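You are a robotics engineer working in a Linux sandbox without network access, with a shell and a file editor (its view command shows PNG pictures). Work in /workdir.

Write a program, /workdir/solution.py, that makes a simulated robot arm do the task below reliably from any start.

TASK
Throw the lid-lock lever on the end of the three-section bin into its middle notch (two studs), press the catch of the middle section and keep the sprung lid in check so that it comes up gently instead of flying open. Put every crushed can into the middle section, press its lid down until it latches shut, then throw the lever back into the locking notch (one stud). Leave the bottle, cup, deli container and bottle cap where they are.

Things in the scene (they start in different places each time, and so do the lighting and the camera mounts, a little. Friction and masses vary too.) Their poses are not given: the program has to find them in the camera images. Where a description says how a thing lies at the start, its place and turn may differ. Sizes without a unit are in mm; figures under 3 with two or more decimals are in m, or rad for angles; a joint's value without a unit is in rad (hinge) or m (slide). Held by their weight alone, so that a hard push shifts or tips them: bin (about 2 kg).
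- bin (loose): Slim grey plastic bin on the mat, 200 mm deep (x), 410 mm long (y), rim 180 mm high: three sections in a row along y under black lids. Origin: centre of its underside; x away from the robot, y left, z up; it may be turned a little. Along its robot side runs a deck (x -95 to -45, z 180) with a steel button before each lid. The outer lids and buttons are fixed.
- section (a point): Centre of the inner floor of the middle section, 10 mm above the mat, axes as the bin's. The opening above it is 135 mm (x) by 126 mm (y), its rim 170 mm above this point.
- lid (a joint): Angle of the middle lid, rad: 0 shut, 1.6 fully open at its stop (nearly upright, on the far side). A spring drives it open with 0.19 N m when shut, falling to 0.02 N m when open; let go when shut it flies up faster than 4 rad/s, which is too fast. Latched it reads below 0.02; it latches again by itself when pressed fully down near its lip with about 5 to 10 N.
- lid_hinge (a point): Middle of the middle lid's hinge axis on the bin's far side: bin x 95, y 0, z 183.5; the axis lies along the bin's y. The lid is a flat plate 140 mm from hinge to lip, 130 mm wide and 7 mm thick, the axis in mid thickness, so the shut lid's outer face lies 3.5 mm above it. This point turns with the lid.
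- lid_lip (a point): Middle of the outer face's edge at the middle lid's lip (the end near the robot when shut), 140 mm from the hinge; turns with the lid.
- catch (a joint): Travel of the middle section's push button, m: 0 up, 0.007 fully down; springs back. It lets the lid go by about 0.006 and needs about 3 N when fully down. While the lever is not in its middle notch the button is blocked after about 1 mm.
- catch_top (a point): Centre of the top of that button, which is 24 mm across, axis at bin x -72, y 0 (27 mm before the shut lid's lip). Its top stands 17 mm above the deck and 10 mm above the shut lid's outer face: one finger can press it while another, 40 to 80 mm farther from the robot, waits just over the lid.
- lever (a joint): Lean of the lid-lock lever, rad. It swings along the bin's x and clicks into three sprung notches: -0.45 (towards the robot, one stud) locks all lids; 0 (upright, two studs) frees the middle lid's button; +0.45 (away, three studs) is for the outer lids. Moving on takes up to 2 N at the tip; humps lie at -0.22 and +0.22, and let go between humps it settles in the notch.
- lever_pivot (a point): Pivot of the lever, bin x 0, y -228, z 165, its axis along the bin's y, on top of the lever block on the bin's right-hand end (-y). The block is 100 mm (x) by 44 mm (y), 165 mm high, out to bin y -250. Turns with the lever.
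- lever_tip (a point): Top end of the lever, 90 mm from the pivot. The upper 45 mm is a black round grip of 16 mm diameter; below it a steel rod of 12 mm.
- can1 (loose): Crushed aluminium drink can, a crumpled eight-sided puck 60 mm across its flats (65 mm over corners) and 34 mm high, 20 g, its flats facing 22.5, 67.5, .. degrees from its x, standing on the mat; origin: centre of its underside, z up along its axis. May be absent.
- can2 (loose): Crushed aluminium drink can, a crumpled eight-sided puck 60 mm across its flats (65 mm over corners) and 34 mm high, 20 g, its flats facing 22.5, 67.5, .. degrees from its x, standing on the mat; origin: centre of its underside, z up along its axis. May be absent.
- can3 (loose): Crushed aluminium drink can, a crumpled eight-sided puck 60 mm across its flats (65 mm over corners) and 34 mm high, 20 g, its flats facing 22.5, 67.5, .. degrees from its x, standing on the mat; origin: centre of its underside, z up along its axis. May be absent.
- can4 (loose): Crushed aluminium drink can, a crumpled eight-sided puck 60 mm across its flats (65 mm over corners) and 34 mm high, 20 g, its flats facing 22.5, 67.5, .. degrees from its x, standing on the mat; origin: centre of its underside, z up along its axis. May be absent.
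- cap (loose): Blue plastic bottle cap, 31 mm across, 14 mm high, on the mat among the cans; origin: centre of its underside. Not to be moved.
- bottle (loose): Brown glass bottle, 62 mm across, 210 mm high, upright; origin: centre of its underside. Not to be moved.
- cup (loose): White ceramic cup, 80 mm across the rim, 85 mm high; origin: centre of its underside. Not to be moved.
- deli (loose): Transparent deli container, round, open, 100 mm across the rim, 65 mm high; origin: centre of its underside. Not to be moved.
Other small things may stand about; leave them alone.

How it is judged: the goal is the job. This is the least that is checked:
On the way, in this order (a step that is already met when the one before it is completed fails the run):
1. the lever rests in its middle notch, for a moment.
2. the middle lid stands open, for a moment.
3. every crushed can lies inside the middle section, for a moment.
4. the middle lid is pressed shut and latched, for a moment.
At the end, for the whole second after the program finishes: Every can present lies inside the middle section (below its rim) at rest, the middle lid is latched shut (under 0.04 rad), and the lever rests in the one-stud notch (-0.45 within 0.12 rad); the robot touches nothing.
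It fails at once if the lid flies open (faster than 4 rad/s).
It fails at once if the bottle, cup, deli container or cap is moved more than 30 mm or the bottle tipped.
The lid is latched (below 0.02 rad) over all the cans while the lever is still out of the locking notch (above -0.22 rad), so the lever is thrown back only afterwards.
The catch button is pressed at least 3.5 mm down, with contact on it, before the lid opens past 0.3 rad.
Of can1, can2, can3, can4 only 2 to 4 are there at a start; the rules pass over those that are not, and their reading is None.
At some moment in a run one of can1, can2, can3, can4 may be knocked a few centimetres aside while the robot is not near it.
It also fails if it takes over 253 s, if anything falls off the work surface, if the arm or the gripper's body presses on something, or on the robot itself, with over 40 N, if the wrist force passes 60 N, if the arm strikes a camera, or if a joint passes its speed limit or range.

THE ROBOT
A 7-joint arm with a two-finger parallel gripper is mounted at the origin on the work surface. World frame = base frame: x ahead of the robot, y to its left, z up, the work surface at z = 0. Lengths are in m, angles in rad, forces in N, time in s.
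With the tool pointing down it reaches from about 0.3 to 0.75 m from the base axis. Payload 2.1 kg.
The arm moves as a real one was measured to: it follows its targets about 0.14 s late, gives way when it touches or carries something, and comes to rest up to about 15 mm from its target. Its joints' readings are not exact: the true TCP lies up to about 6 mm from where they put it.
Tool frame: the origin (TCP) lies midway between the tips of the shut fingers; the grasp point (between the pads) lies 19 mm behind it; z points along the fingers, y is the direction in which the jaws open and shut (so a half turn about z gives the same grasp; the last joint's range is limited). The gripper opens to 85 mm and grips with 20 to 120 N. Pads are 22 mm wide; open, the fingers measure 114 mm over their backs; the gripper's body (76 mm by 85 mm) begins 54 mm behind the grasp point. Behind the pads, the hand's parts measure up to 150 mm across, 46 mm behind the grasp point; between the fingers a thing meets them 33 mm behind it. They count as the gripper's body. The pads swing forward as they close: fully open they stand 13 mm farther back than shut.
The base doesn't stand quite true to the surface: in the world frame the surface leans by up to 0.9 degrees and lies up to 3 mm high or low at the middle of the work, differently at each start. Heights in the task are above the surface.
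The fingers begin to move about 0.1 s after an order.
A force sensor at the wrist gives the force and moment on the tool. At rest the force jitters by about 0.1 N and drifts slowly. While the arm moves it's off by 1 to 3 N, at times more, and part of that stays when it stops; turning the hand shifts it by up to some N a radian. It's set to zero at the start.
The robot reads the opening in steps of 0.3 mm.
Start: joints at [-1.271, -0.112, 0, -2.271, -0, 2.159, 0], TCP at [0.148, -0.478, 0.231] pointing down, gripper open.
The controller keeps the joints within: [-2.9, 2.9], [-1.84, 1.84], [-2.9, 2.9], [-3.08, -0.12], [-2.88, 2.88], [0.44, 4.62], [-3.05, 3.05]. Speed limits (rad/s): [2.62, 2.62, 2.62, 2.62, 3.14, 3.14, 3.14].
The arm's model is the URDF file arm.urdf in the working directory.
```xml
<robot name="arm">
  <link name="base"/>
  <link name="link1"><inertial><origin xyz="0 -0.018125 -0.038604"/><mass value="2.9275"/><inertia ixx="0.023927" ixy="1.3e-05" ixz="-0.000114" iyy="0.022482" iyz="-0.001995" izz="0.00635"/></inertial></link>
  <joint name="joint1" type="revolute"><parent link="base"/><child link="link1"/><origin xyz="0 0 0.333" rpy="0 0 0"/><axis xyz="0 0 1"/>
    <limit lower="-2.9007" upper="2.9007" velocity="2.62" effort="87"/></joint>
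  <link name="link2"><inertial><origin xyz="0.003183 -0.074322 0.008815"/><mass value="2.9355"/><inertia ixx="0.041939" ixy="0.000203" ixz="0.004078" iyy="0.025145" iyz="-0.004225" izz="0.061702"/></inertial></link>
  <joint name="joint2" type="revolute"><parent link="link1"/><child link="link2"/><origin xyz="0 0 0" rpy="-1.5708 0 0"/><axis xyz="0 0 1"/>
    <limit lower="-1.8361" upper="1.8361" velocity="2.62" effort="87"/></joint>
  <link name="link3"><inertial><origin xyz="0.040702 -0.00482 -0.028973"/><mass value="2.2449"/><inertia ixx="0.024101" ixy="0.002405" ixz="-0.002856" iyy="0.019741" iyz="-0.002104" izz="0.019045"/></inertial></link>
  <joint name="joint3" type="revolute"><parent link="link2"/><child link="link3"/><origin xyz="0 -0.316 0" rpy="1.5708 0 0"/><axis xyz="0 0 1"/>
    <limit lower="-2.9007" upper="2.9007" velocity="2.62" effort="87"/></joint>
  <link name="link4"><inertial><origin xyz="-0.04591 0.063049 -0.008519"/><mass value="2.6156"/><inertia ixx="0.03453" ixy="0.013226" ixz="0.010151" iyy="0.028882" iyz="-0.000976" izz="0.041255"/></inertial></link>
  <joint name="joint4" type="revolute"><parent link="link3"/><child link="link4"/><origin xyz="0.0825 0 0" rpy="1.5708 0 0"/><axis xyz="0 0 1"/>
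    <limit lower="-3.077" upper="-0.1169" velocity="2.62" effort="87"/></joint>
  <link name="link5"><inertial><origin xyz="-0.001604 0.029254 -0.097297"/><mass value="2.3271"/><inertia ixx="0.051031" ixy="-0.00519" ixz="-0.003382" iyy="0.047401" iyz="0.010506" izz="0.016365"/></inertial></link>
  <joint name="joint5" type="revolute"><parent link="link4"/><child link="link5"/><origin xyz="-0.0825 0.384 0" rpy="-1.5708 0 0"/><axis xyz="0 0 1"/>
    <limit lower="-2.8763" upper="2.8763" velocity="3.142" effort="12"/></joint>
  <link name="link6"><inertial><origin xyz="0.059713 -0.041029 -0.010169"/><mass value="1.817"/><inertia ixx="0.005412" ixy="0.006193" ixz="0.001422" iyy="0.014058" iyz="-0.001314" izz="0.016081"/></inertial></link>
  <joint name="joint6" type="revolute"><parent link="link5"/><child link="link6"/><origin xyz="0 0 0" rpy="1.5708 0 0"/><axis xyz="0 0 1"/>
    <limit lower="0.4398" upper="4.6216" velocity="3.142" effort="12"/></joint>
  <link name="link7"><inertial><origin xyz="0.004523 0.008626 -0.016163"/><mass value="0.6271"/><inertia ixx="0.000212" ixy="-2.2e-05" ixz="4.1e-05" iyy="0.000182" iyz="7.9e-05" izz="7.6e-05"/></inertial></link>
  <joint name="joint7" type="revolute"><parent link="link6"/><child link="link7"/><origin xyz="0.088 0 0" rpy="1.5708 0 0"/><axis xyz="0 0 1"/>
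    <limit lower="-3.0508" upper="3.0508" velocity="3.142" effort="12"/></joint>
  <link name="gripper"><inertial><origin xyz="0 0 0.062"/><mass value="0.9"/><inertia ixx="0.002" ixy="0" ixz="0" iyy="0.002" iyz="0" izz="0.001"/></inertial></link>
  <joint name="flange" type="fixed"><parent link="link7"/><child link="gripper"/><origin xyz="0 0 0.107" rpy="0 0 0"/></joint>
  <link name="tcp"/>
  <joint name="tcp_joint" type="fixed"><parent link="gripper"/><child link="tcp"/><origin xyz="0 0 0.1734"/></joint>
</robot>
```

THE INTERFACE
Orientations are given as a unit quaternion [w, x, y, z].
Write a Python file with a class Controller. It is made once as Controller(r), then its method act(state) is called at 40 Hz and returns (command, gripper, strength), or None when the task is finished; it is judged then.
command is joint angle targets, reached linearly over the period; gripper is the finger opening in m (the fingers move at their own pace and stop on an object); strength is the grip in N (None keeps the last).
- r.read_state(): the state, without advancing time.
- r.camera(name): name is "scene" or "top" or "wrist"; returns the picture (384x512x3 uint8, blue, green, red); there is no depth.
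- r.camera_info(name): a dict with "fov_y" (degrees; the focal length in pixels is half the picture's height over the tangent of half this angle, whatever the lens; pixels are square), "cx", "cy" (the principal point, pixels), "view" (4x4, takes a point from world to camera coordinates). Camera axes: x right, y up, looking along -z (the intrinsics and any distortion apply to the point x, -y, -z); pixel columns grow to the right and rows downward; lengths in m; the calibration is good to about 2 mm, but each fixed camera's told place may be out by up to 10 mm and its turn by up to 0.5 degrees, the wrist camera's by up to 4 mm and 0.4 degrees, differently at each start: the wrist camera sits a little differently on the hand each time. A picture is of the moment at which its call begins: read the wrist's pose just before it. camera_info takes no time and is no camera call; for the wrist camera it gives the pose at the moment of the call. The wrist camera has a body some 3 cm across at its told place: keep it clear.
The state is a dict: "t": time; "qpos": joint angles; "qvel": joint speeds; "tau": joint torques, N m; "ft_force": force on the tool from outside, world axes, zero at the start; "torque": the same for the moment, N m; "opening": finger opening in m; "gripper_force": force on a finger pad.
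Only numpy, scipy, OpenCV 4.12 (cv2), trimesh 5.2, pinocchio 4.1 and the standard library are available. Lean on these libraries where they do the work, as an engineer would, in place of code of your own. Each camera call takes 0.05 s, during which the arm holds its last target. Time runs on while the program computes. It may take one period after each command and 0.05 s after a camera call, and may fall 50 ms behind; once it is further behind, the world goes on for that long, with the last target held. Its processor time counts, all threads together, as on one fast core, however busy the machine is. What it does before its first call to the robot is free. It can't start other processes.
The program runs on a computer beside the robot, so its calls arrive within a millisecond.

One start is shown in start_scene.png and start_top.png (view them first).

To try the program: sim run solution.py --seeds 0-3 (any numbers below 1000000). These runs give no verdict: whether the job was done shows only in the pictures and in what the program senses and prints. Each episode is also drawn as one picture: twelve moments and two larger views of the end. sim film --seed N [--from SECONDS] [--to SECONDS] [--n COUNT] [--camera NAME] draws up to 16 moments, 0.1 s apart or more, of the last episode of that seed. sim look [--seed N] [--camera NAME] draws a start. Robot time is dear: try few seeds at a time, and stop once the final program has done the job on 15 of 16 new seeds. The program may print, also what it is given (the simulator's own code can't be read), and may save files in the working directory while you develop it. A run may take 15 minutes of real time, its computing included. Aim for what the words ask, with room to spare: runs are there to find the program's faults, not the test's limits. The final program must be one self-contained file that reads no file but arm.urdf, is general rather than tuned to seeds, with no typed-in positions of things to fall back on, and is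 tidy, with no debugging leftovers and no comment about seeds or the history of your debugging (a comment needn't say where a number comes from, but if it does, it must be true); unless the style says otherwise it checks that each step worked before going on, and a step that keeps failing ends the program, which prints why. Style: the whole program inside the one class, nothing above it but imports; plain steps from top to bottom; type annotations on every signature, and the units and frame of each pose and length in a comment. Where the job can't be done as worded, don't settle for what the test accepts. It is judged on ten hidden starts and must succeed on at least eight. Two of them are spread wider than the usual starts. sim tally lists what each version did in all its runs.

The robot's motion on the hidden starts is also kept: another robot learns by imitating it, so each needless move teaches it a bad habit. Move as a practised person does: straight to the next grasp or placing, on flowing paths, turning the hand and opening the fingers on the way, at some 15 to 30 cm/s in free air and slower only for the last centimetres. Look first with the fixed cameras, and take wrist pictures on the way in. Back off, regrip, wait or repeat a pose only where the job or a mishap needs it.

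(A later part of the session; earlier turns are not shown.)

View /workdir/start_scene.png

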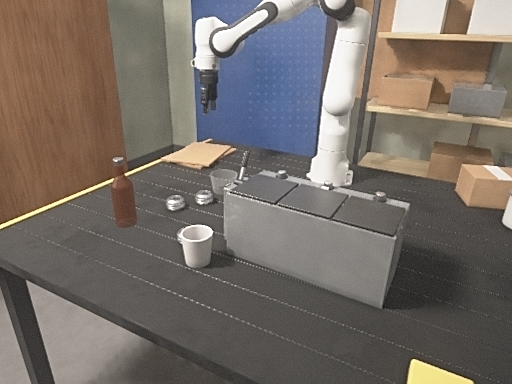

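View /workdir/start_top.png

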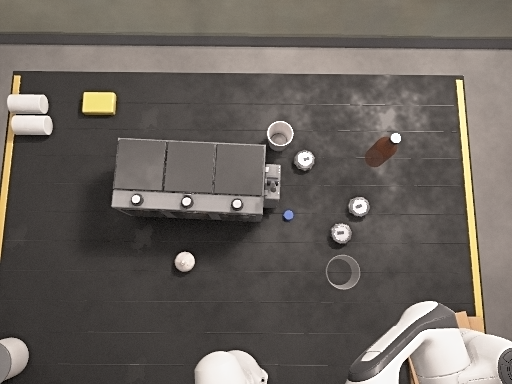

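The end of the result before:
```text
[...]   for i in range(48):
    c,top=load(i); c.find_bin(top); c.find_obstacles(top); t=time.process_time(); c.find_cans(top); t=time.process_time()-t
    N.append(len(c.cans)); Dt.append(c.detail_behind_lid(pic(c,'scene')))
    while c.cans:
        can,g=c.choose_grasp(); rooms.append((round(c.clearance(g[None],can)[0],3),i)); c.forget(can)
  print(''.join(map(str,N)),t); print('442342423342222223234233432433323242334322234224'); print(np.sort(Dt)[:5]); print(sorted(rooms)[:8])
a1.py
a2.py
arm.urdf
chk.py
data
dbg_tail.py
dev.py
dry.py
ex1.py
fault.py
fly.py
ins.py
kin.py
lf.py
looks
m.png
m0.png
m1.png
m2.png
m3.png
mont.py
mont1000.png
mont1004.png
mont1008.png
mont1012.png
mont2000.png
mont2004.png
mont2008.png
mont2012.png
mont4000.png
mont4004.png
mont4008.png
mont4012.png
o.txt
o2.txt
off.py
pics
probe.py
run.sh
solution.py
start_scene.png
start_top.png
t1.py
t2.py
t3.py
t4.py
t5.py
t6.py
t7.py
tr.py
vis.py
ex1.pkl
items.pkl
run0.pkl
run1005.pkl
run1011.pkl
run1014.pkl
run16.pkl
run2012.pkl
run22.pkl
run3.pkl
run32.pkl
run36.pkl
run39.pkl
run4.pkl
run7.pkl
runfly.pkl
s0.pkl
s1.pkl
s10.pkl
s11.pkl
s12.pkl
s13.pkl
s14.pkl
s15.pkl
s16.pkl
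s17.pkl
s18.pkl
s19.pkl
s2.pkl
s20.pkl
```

```bash
cd /workdir; python3 -c "
import cv2,numpy as np
a=cv2.imread('pics/look_176.png'); print(a.shape)
cv2.imwrite('m.png',cv2.resize(a,None,fx=1400/a.shape[1],fy=1400/a.shape[1],interpolation=cv2.INTER_CUBIC))"
```

View /workdir/m.png

View /workdir/pics/film_113_4010.png

```text
(384, 512, 3)
```

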